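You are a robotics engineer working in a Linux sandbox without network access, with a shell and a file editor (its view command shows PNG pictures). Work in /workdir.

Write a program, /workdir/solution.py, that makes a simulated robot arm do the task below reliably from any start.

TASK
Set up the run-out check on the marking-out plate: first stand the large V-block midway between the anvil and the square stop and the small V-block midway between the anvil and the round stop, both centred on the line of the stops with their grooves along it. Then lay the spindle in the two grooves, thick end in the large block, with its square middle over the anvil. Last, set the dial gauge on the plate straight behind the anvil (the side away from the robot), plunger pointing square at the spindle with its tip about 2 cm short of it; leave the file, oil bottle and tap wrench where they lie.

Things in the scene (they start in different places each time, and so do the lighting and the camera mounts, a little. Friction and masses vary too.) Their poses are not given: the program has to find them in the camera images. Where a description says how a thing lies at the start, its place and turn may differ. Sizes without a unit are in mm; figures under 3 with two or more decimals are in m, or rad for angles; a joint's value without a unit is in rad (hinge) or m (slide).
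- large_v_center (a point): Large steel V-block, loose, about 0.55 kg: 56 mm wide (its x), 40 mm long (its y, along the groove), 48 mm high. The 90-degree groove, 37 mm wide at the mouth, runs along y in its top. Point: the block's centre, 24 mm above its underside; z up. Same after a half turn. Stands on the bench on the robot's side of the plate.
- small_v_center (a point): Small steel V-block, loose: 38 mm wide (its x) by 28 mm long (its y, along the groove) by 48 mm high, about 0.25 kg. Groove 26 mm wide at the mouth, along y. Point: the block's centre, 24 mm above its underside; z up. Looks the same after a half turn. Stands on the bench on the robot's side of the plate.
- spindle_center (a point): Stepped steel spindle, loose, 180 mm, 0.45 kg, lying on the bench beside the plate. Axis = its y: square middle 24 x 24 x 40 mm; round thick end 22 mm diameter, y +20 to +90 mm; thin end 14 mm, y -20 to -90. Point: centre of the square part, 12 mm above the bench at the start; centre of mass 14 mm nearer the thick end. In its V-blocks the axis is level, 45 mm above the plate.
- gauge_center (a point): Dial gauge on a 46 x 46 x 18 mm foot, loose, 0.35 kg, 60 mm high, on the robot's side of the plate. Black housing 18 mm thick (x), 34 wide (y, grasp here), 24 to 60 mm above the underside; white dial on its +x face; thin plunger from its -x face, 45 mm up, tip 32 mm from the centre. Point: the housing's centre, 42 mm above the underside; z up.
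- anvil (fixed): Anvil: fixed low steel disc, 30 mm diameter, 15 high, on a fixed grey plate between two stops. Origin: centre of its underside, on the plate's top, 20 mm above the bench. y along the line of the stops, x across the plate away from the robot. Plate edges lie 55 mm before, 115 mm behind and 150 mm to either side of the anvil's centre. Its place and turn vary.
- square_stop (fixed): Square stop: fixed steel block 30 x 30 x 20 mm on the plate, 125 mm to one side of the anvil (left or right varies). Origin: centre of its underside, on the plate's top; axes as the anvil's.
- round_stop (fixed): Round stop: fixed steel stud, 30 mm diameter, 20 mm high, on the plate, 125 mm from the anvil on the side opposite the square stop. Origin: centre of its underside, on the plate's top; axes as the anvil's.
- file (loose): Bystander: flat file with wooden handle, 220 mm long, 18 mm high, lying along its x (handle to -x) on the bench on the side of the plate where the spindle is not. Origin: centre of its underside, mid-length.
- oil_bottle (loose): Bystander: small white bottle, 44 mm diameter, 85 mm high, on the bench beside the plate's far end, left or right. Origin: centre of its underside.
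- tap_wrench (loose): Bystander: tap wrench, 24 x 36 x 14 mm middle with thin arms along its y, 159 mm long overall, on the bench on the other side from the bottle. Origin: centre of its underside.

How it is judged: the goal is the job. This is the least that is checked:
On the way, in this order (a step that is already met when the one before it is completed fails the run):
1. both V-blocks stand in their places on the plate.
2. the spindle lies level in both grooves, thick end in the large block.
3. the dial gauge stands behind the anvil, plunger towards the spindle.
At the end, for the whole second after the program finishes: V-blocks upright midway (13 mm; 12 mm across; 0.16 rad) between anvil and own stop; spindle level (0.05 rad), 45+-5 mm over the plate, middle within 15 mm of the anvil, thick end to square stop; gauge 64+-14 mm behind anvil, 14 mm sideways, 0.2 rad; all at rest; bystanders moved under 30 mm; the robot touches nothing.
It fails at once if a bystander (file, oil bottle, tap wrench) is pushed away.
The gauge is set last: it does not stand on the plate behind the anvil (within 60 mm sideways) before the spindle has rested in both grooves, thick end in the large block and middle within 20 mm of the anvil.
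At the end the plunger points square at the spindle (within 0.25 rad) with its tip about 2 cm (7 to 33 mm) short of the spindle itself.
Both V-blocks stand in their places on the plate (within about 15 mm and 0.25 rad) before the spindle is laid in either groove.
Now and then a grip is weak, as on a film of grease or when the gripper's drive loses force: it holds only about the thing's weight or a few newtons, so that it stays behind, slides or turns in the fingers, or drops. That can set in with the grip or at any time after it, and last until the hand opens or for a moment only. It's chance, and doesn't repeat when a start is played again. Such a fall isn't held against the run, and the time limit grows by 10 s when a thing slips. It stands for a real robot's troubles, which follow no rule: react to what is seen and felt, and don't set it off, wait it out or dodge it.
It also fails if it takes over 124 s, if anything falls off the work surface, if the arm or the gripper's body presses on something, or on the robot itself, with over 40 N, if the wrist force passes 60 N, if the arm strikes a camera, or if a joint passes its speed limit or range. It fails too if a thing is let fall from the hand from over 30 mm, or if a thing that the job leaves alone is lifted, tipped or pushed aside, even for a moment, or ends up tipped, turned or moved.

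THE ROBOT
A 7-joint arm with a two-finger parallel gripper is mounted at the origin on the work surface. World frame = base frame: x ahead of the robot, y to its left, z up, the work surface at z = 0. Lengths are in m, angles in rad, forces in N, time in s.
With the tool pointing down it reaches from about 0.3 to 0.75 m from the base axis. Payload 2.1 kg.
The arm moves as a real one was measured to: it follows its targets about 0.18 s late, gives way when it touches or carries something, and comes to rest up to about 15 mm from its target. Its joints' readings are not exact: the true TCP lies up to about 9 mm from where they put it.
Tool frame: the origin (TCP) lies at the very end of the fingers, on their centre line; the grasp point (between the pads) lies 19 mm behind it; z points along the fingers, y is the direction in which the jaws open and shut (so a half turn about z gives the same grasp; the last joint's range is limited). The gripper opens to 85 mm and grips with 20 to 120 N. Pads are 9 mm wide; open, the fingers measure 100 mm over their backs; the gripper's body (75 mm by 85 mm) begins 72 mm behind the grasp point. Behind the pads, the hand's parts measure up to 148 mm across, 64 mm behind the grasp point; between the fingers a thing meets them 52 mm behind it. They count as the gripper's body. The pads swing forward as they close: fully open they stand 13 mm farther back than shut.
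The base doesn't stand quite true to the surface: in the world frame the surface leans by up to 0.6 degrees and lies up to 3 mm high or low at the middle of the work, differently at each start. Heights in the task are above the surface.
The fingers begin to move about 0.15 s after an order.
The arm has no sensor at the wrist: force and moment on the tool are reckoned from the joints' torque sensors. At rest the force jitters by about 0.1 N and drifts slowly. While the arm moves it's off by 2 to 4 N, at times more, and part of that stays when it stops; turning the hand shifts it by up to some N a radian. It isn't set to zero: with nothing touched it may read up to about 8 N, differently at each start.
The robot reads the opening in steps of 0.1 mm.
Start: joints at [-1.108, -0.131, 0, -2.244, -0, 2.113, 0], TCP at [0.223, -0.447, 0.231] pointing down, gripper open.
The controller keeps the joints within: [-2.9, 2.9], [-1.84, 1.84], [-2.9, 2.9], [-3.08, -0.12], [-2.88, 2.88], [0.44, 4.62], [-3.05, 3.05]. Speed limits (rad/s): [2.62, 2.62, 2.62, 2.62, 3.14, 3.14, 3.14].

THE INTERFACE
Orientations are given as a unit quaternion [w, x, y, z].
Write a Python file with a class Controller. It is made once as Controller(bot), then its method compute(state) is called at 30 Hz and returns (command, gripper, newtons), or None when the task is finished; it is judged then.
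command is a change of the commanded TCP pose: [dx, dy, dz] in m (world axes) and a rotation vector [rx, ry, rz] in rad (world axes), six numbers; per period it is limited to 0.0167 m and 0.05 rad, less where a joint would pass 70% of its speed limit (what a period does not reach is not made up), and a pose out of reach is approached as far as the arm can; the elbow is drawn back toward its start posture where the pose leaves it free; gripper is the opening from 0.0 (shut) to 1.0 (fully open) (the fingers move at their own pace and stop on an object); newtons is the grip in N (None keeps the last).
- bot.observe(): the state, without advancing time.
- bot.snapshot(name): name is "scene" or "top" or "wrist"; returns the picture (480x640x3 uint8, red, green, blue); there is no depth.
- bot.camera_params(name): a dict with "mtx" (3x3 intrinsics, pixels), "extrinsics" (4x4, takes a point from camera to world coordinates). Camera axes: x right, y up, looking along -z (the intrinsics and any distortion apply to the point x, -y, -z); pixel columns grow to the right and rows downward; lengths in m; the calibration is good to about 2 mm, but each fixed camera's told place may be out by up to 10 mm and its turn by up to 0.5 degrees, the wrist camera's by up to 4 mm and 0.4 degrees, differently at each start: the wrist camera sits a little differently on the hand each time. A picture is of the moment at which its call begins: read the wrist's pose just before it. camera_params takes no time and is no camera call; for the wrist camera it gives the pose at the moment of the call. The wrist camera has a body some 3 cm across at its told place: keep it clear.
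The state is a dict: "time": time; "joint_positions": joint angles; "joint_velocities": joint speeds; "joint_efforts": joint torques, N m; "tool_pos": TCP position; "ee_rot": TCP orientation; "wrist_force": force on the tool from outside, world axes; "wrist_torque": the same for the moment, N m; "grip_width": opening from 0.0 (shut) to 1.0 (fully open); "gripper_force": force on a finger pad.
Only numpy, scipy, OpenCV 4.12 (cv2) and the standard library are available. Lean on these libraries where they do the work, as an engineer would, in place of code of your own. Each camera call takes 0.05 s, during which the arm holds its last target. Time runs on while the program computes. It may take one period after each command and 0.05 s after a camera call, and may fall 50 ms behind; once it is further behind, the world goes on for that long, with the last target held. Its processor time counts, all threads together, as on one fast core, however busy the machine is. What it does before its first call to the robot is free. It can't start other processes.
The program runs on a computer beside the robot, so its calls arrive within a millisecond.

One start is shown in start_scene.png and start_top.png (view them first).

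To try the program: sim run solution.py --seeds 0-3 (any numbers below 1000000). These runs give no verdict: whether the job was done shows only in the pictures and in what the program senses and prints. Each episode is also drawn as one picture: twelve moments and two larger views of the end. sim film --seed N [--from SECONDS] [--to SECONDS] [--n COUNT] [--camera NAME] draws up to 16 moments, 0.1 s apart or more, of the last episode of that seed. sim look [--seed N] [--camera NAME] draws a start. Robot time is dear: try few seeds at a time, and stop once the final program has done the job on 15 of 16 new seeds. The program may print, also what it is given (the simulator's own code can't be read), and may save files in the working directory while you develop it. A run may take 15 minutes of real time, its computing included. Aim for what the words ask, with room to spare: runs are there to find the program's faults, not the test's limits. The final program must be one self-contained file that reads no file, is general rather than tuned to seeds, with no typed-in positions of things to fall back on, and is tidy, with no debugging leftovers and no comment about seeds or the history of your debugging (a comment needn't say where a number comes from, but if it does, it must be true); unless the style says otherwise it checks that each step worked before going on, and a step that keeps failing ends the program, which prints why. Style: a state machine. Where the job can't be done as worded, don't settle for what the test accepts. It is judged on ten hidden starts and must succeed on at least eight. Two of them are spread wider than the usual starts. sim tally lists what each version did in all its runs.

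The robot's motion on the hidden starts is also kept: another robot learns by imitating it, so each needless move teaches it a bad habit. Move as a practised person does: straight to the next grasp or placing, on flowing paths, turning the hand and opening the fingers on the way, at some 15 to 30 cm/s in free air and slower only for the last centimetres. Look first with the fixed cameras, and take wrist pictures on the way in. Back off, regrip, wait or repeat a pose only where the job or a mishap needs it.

```bash
cd /workdir; ls -la; sim --help; nproc; python3 -V
```

View /workdir/start_scene.png

View /workdir/start_top.png

```text
total 708
drwxr-xr-x  3 agent agent   4096 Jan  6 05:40 .
drwxr-xr-x 23 root  root    4096 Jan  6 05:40 ..
drwxr-xr-x  2 agent agent   4096 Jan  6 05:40 pics
-rw-r--r--  1 agent agent 366476 Jan  1  1970 start_scene.png
-rw-r--r--  1 agent agent 340690 Jan  1  1970 start_top.png
usage: sim [-h] {run,look,film,tally} ...

positional arguments:
  {run,look,film,tally}

options:
  -h, --help            show this help message and exit
4
Python 3.13.15
```

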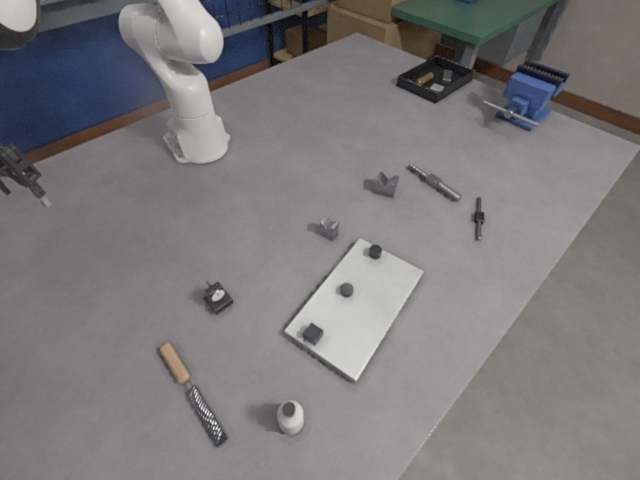

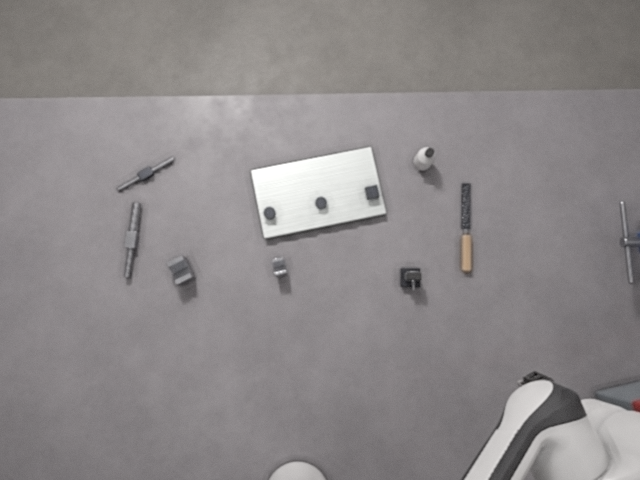

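```bash
cd /workdir; for c in run look film tally; do sim $c -h; done; for s in 0 1 2 3; do sim look --seed $s --camera top; done; ls pics; python3 -c "import scipy,cv2,numpy;print(scipy.__version__,cv2.__version__,numpy.__version__)"; pip list 2>/dev/null
```

```text
usage: sim run [-h] [--seeds SEEDS] [--film] program

positional arguments:
  program

options:
  -h, --help     show this help message and exit
  --seeds SEEDS
  --film
usage: sim look [-h] [--seed SEED] [--camera CAMERA]

options:
  -h, --help       show this help message and exit
  --seed SEED
  --camera CAMERA
usage: sim film [-h] [--seed SEED] [--from START] [--to STOP] [--n N]
                [--camera CAMERA]

options:
  -h, --help       show this help message and exit
  --seed SEED
  --from START
  --to STOP
  --n N
  --camera CAMERA
usage: sim tally [-h] [program]

positional arguments:
  program

options:
  -h, --help  show this help message and exit
picture: /workdir/pics/look_1.png
picture: /workdir/pics/look_2.png
picture: /workdir/pics/look_3.png
picture: /workdir/pics/look_4.png
look_1.png
look_2.png
look_3.png
look_4.png
1.16.1 4.12.0 2.3.5
```

```bash
cd /workdir; mkdir -p data; cat > grab.py <<'E'
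import numpy as np, pickle, os, time
class Controller:
    def __init__(s,bot): s.bot=bot
    def compute(s,st):
        d={'st':st}
        for c in ('top','scene','wrist'):
            d[c]=(s.bot.snapshot(c),s.bot.camera_params(c))
        n='/workdir/data/g_%d.pkl'%(time.time()*1000)
        pickle.dump(d,open(n,'wb'))
        print(n)
        np.set_printoptions(precision=4,suppress=True)
        print(st)
        for c in ('top','scene','wrist'): print(c,d[c][1])
        return None
E
time sim run grab.py --seeds 0-1; ls data pics
```

```bash
cd /workdir; python3 -c "
import cv2,numpy as np
I=[cv2.imread(f'pics/look_{i}.png') for i in (1,2,3,4)]
print(I[0].shape)
cv2.imwrite('m.png',np.vstack([np.hstack(I[:2]),np.hstack(I[2:])]))"
```

View /workdir/m.png

```text
seed 0: ran (1.45 s)
  peaks (forces smoothed over 0.04 s; joint_speed as a share of its limit): {'wrist_N': 0.06, 'joint_speed': 0.0}
  printed:
    /workdir/data/g_1799214050938.pkl
    {'time': 0.0, 'joint_positions': array([-1.108 , -0.1323,  0.    , -2.243 , -0.    ,  2.1125,  0.    ]), 'joint_velocities': array([-0.001 ,  0.0002, -0.0006, -0.0004,  0.0004,  0.0006,  0.0005]), 'joint_efforts': array([ -1.3342, -27.8049,  -1.4329,  24.9242,   0.4152,   2.947 ,
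             0.2492]), 'tool_pos': array([ 0.2234, -0.4478,  0.2322]), 'ee_rot': array([ 0.0005,  0.8504, -0.5261,  0.0008]), 'wrist_force': array([ 1.6619,  1.9957, -3.2664]), 'wrist_torque': array([ 0.2968, -0.1216,  0.075 ]), 'gripper_force': 0.0, 'grip_width': 1.0000936768149882}
    top {'mtx': array([[505.0072,   0.    , 311.8793],
           [  0.    , 505.0072, 239.7413],
           [  0.    ,   0.    ,   1.    ]]), 'extrinsics': array([[-0.0102,  0.9865, -0.1635,  0.3896],
           [-0.9999, -0.0107, -0.0024, -0.0618],
           [-0.0041,  0.1635,  0.9865,  1.1884],
           [ 0.    ,  0.    ,  0.    ,  1.    ]])}
    scene {'mtx': array([[353.3058,   0.    , 317.7515],
           [  0.    , 353.3058, 240.1775],
           [  0.    ,   0.    ,   1.    ]]), 'extrinsics': array([[ 0.7227, -0.5577,  0.4083,  0.899 ],
           [ 0.6912,  0.5784, -0.4332, -0.4039],
           [ 0.0055,  0.5953,  0.8035,  0.7218],
           [ 0.    ,  0.    ,  0.    ,  1.    ]])}
    wrist {'mtx': array([[505.2048,   0.    , 322.8236],
           [  0.    , 505.2048, 238.6633],
           [  0.    ,   0.    ,   1.    ]]), 'extrinsics': array([[ 0.8951, -0.4277, -0.1263,  0.2052],
           [ 0.446 ,  0.8579,  0.2551, -0.3661],
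           [-0.0008, -0.2847,  0.9586,  0.4041],
           [ 0.    ,  0.    ,  0.    ,  1.    ]])}
seed 1: ran (1.45 s)
  peaks (forces smoothed over 0.04 s; joint_speed as a share of its limit): {'wrist_N': 0.06, 'joint_speed': 0.0}
  printed:
    /workdir/data/g_1799214050820.pkl
    {'time': 0.0, 'joint_positions': array([-1.108 , -0.1323,  0.    , -2.243 ,  0.    ,  2.1125, -0.    ]), 'joint_velocities': array([-0.0009,  0.0006,  0.0006,  0.0008,  0.0004,  0.0003,  0.0002]), 'joint_efforts': array([  0.872 , -26.7513,   0.8003,  22.7827,   0.7499,   2.1465,
             0.1292]), 'tool_pos': array([ 0.2234, -0.4478,  0.2322]), 'ee_rot': array([ 0.0005,  0.8504, -0.5261,  0.0008]), 'wrist_force': array([-0.0339, -2.757 , -0.8653]), 'wrist_torque': array([ 0.0001,  0.003 , -0.0378]), 'gripper_force': 0.0, 'grip_width': 1.0000936768149882}
    top {'mtx': array([[505.0072,   0.    , 311.8793],
           [  0.    , 505.0072, 239.7413],
           [  0.    ,   0.    ,   1.    ]]), 'extrinsics': array([[-0.0198,  0.9862, -0.1644,  0.3769],
           [-0.9998, -0.0205, -0.0028, -0.0424],
           [-0.0061,  0.1643,  0.9864,  1.2052],
           [ 0.    ,  0.    ,  0.    ,  1.    ]])}
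    scene {'mtx': array([[353.3058,   0.    , 317.7515],
           [  0.    , 353.3058, 240.1775],
           [  0.    ,   0.    ,   1.    ]]), 'extrinsics': array([[ 0.7432, -0.5187,  0.4226,  0.909 ],
           [ 0.6691,  0.5746, -0.4713, -0.4197],
           [ 0.0017,  0.6331,  0.7741,  0.6762],
           [ 0.    ,  0.    ,  0.    ,  1.    ]])}
    wrist {'mtx': array([[505.2048,   0.    , 322.8236],
           [  0.    , 505.2048, 238.6633],
           [  0.    ,   0.    ,   1.    ]]), 'extrinsics': array([[ 0.8951, -0.4277, -0.1263,  0.2052],
           [ 0.446 ,  0.8579,  0.2551, -0.3661],
           [-0.0008, -0.2847,  0.9586,  0.4041],
           [ 0.    ,  0.    ,  0.    ,  1.    ]])}
2 run
data:
g_1799214050820.pkl
g_1799214050938.pkl

pics:
look_1.png
look_2.png
look_3.png
look_4.png

real	0m2.455s
user	0m0.025s
sys	0m0.012s
```

```text
(480, 640, 3)
```

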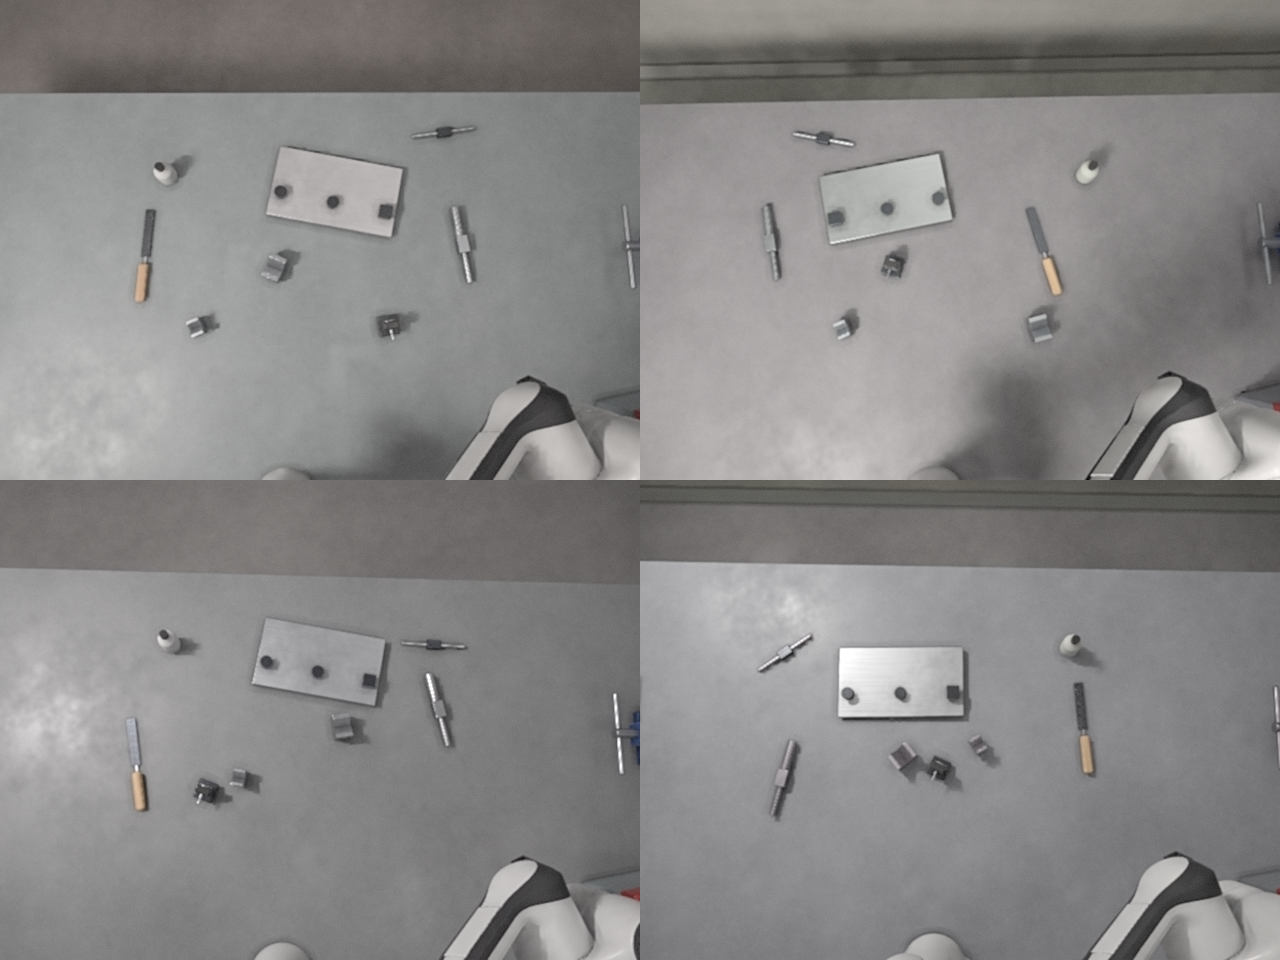

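```bash
cd /workdir; rm data/*; sim run grab.py --seeds 0-29 > log.txt; python3 - <<'E'
import re,os
t=open('log.txt').read()
for s,f in re.findall(r'seed (\d+):.*?(/workdir/data/g_\d+.pkl)',t,re.S): os.rename(f,f'data/s{s}.pkl')
import pickle,cv2,numpy as np
for k in range(2):
  I=[pickle.load(open(f'data/s{s}.pkl','rb'))['top'][0][90:390,70:570,::-1] for s in range(15*k,15*k+15)]
  cv2.imwrite(f'm{k}.png',np.vstack([np.hstack(I[i:i+3]) for i in range(0,15,3)]))
I=[pickle.load(open(f'data/s{s}.pkl','rb'))['scene'][0][:,:,::-1] for s in range(5)]+[pickle.load(open(f'data/s0.pkl','rb'))['wrist'][0][:,:,::-1]]
cv2.imwrite(f'm2.png',np.vstack([np.hstack(I[i:i+2]) for i in range(0,6,2)]))
E
ls data
```

View /workdir/m0.png

View /workdir/m1.png

View /workdir/m2.png

```text
s0.pkl
s1.pkl
s10.pkl
s11.pkl
s12.pkl
s13.pkl
s14.pkl
s15.pkl
s16.pkl
s17.pkl
s18.pkl
s19.pkl
s2.pkl
s20.pkl
s21.pkl
s22.pkl
s23.pkl
s24.pkl
s25.pkl
s26.pkl
s27.pkl
s28.pkl
s29.pkl
s3.pkl
s4.pkl
s5.pkl
s6.pkl
s7.pkl
s8.pkl
s9.pkl
```

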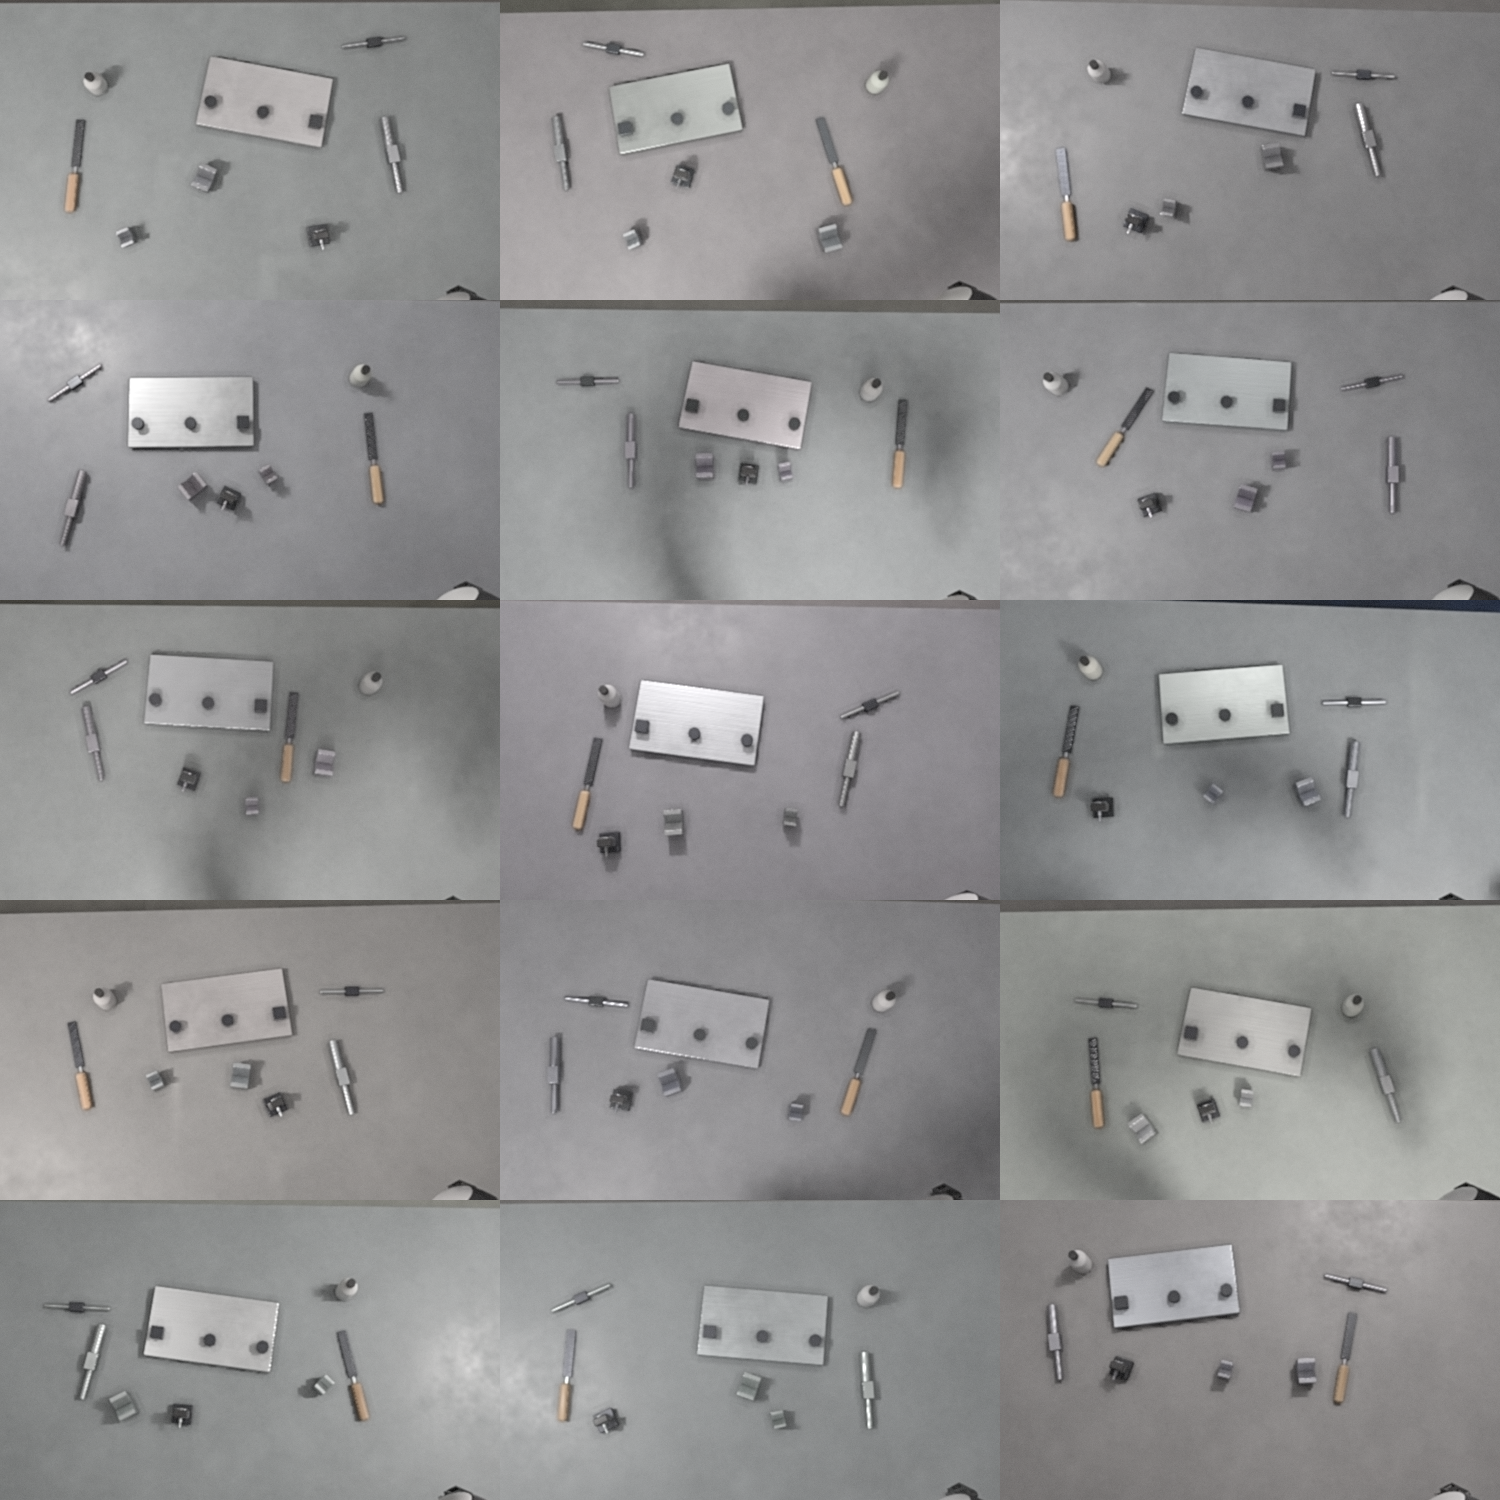

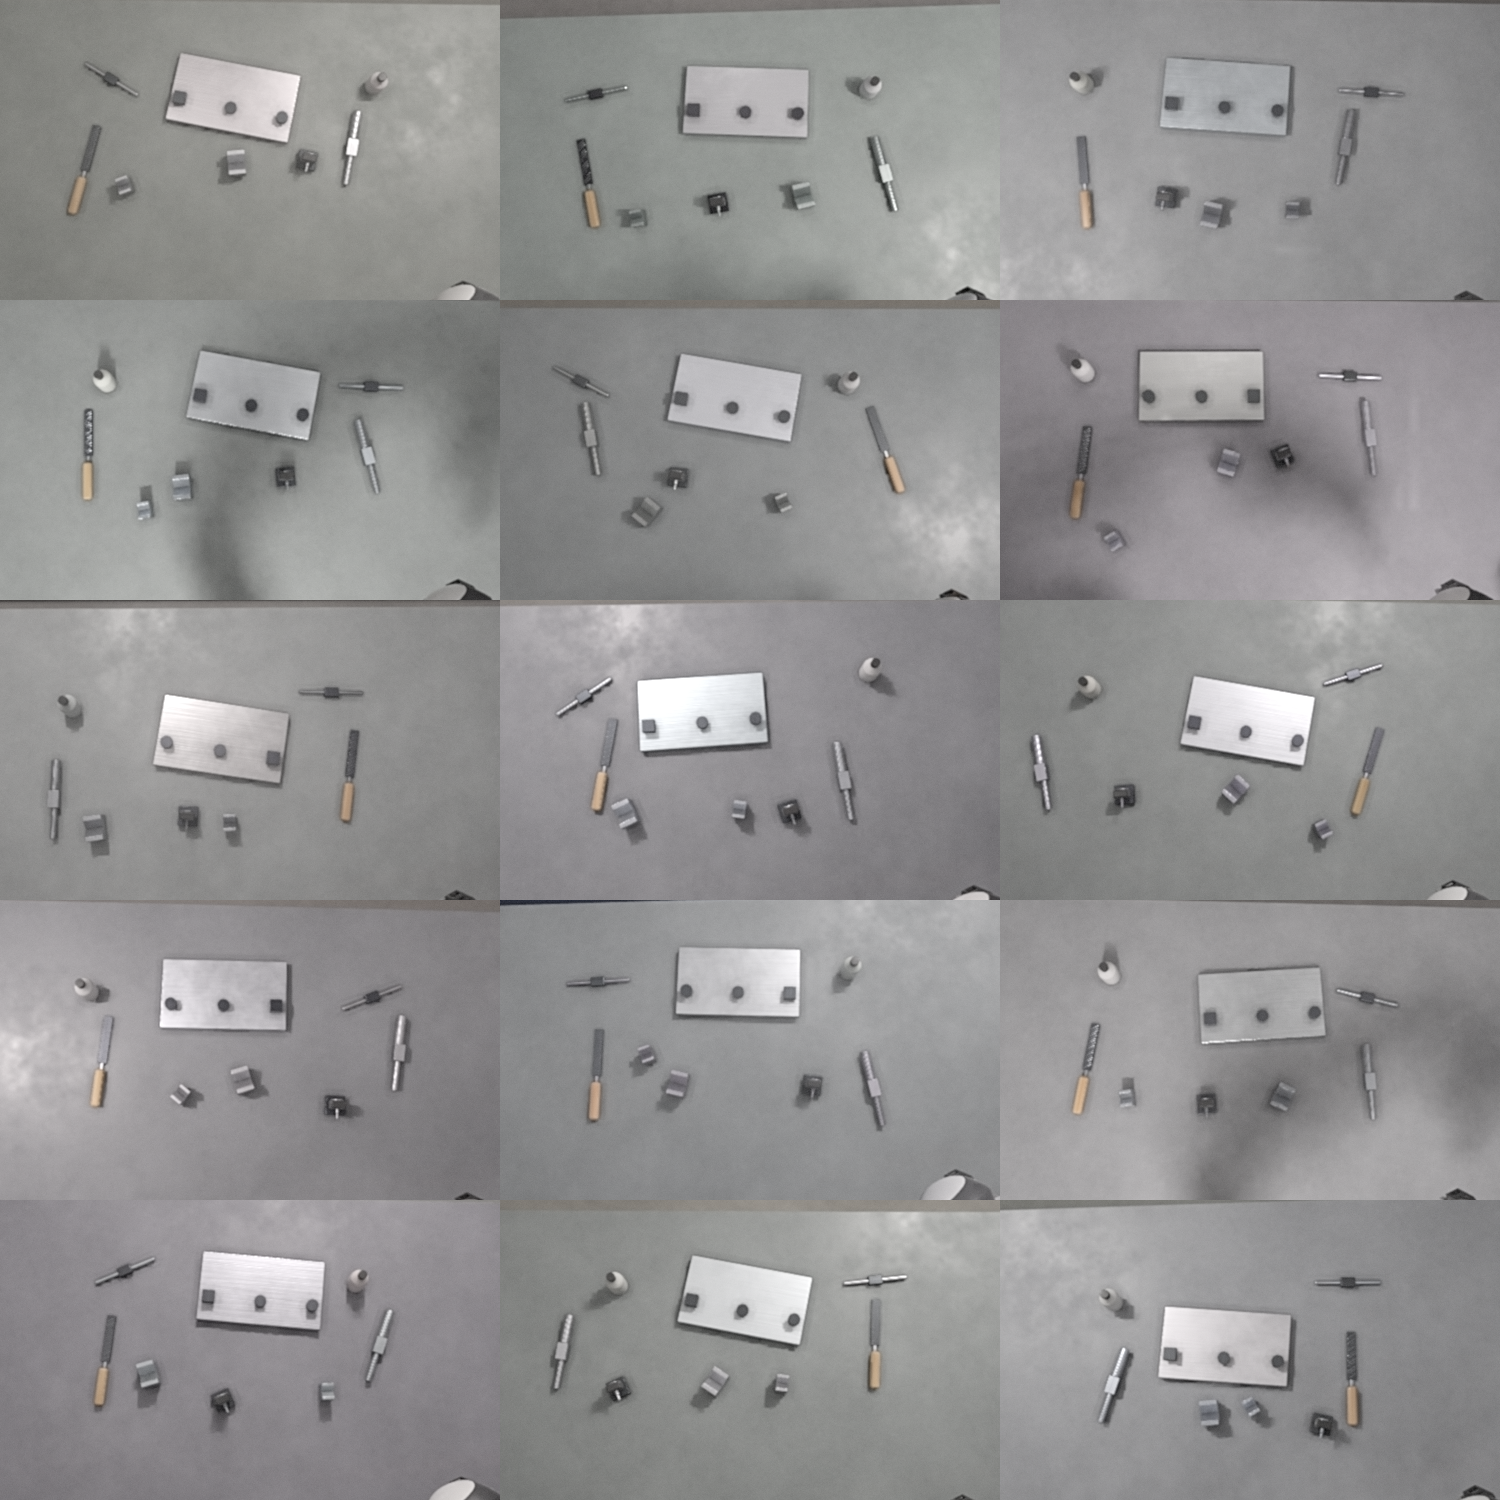

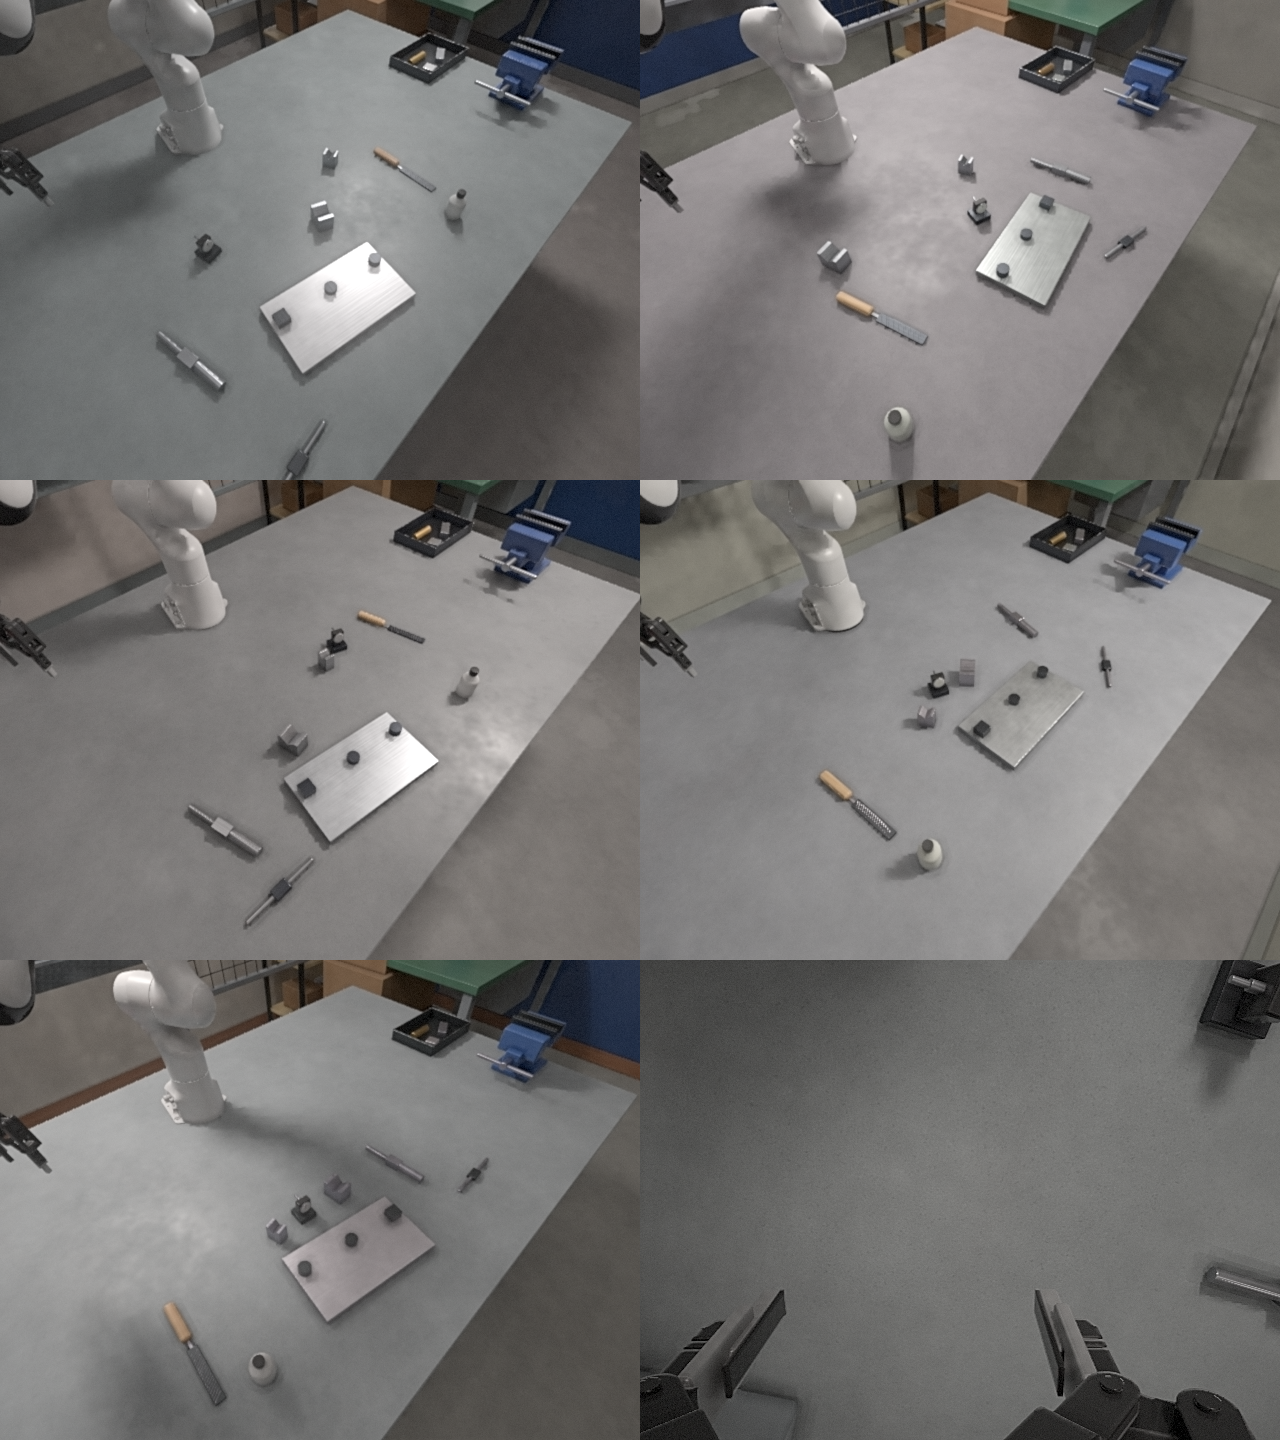

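```bash
cd /workdir; python3 - <<'E'
import pickle,cv2,numpy as np
o=[]
for s,(x,y),(u,v) in ((3,(180,150),(240,130)),(4,(240,160),(230,170)),(11,(190,200),(170,160))):
    d=pickle.load(open(f'data/s{s}.pkl','rb'))
    o.append(np.hstack([cv2.resize(d['top'][0][y:y+150,x:x+200,::-1],None,fx=4,fy=4,interpolation=cv2.INTER_CUBIC),cv2.resize(d['scene'][0][v:v+150,u:u+200,::-1],None,fx=4,fy=4,interpolation=cv2.INTER_CUBIC)]))
cv2.imwrite('m.png',np.vstack(o))
I=[pickle.load(open(f'data/s{s}.pkl','rb'))['wrist'][0][300:,:,::-1] for s in range(12)]
cv2.imwrite(f'm2.png',np.vstack([np.hstack(I[i:i+2]) for i in range(0,12,2)]))
E
```

View /workdir/m.png

View /workdir/m2.png

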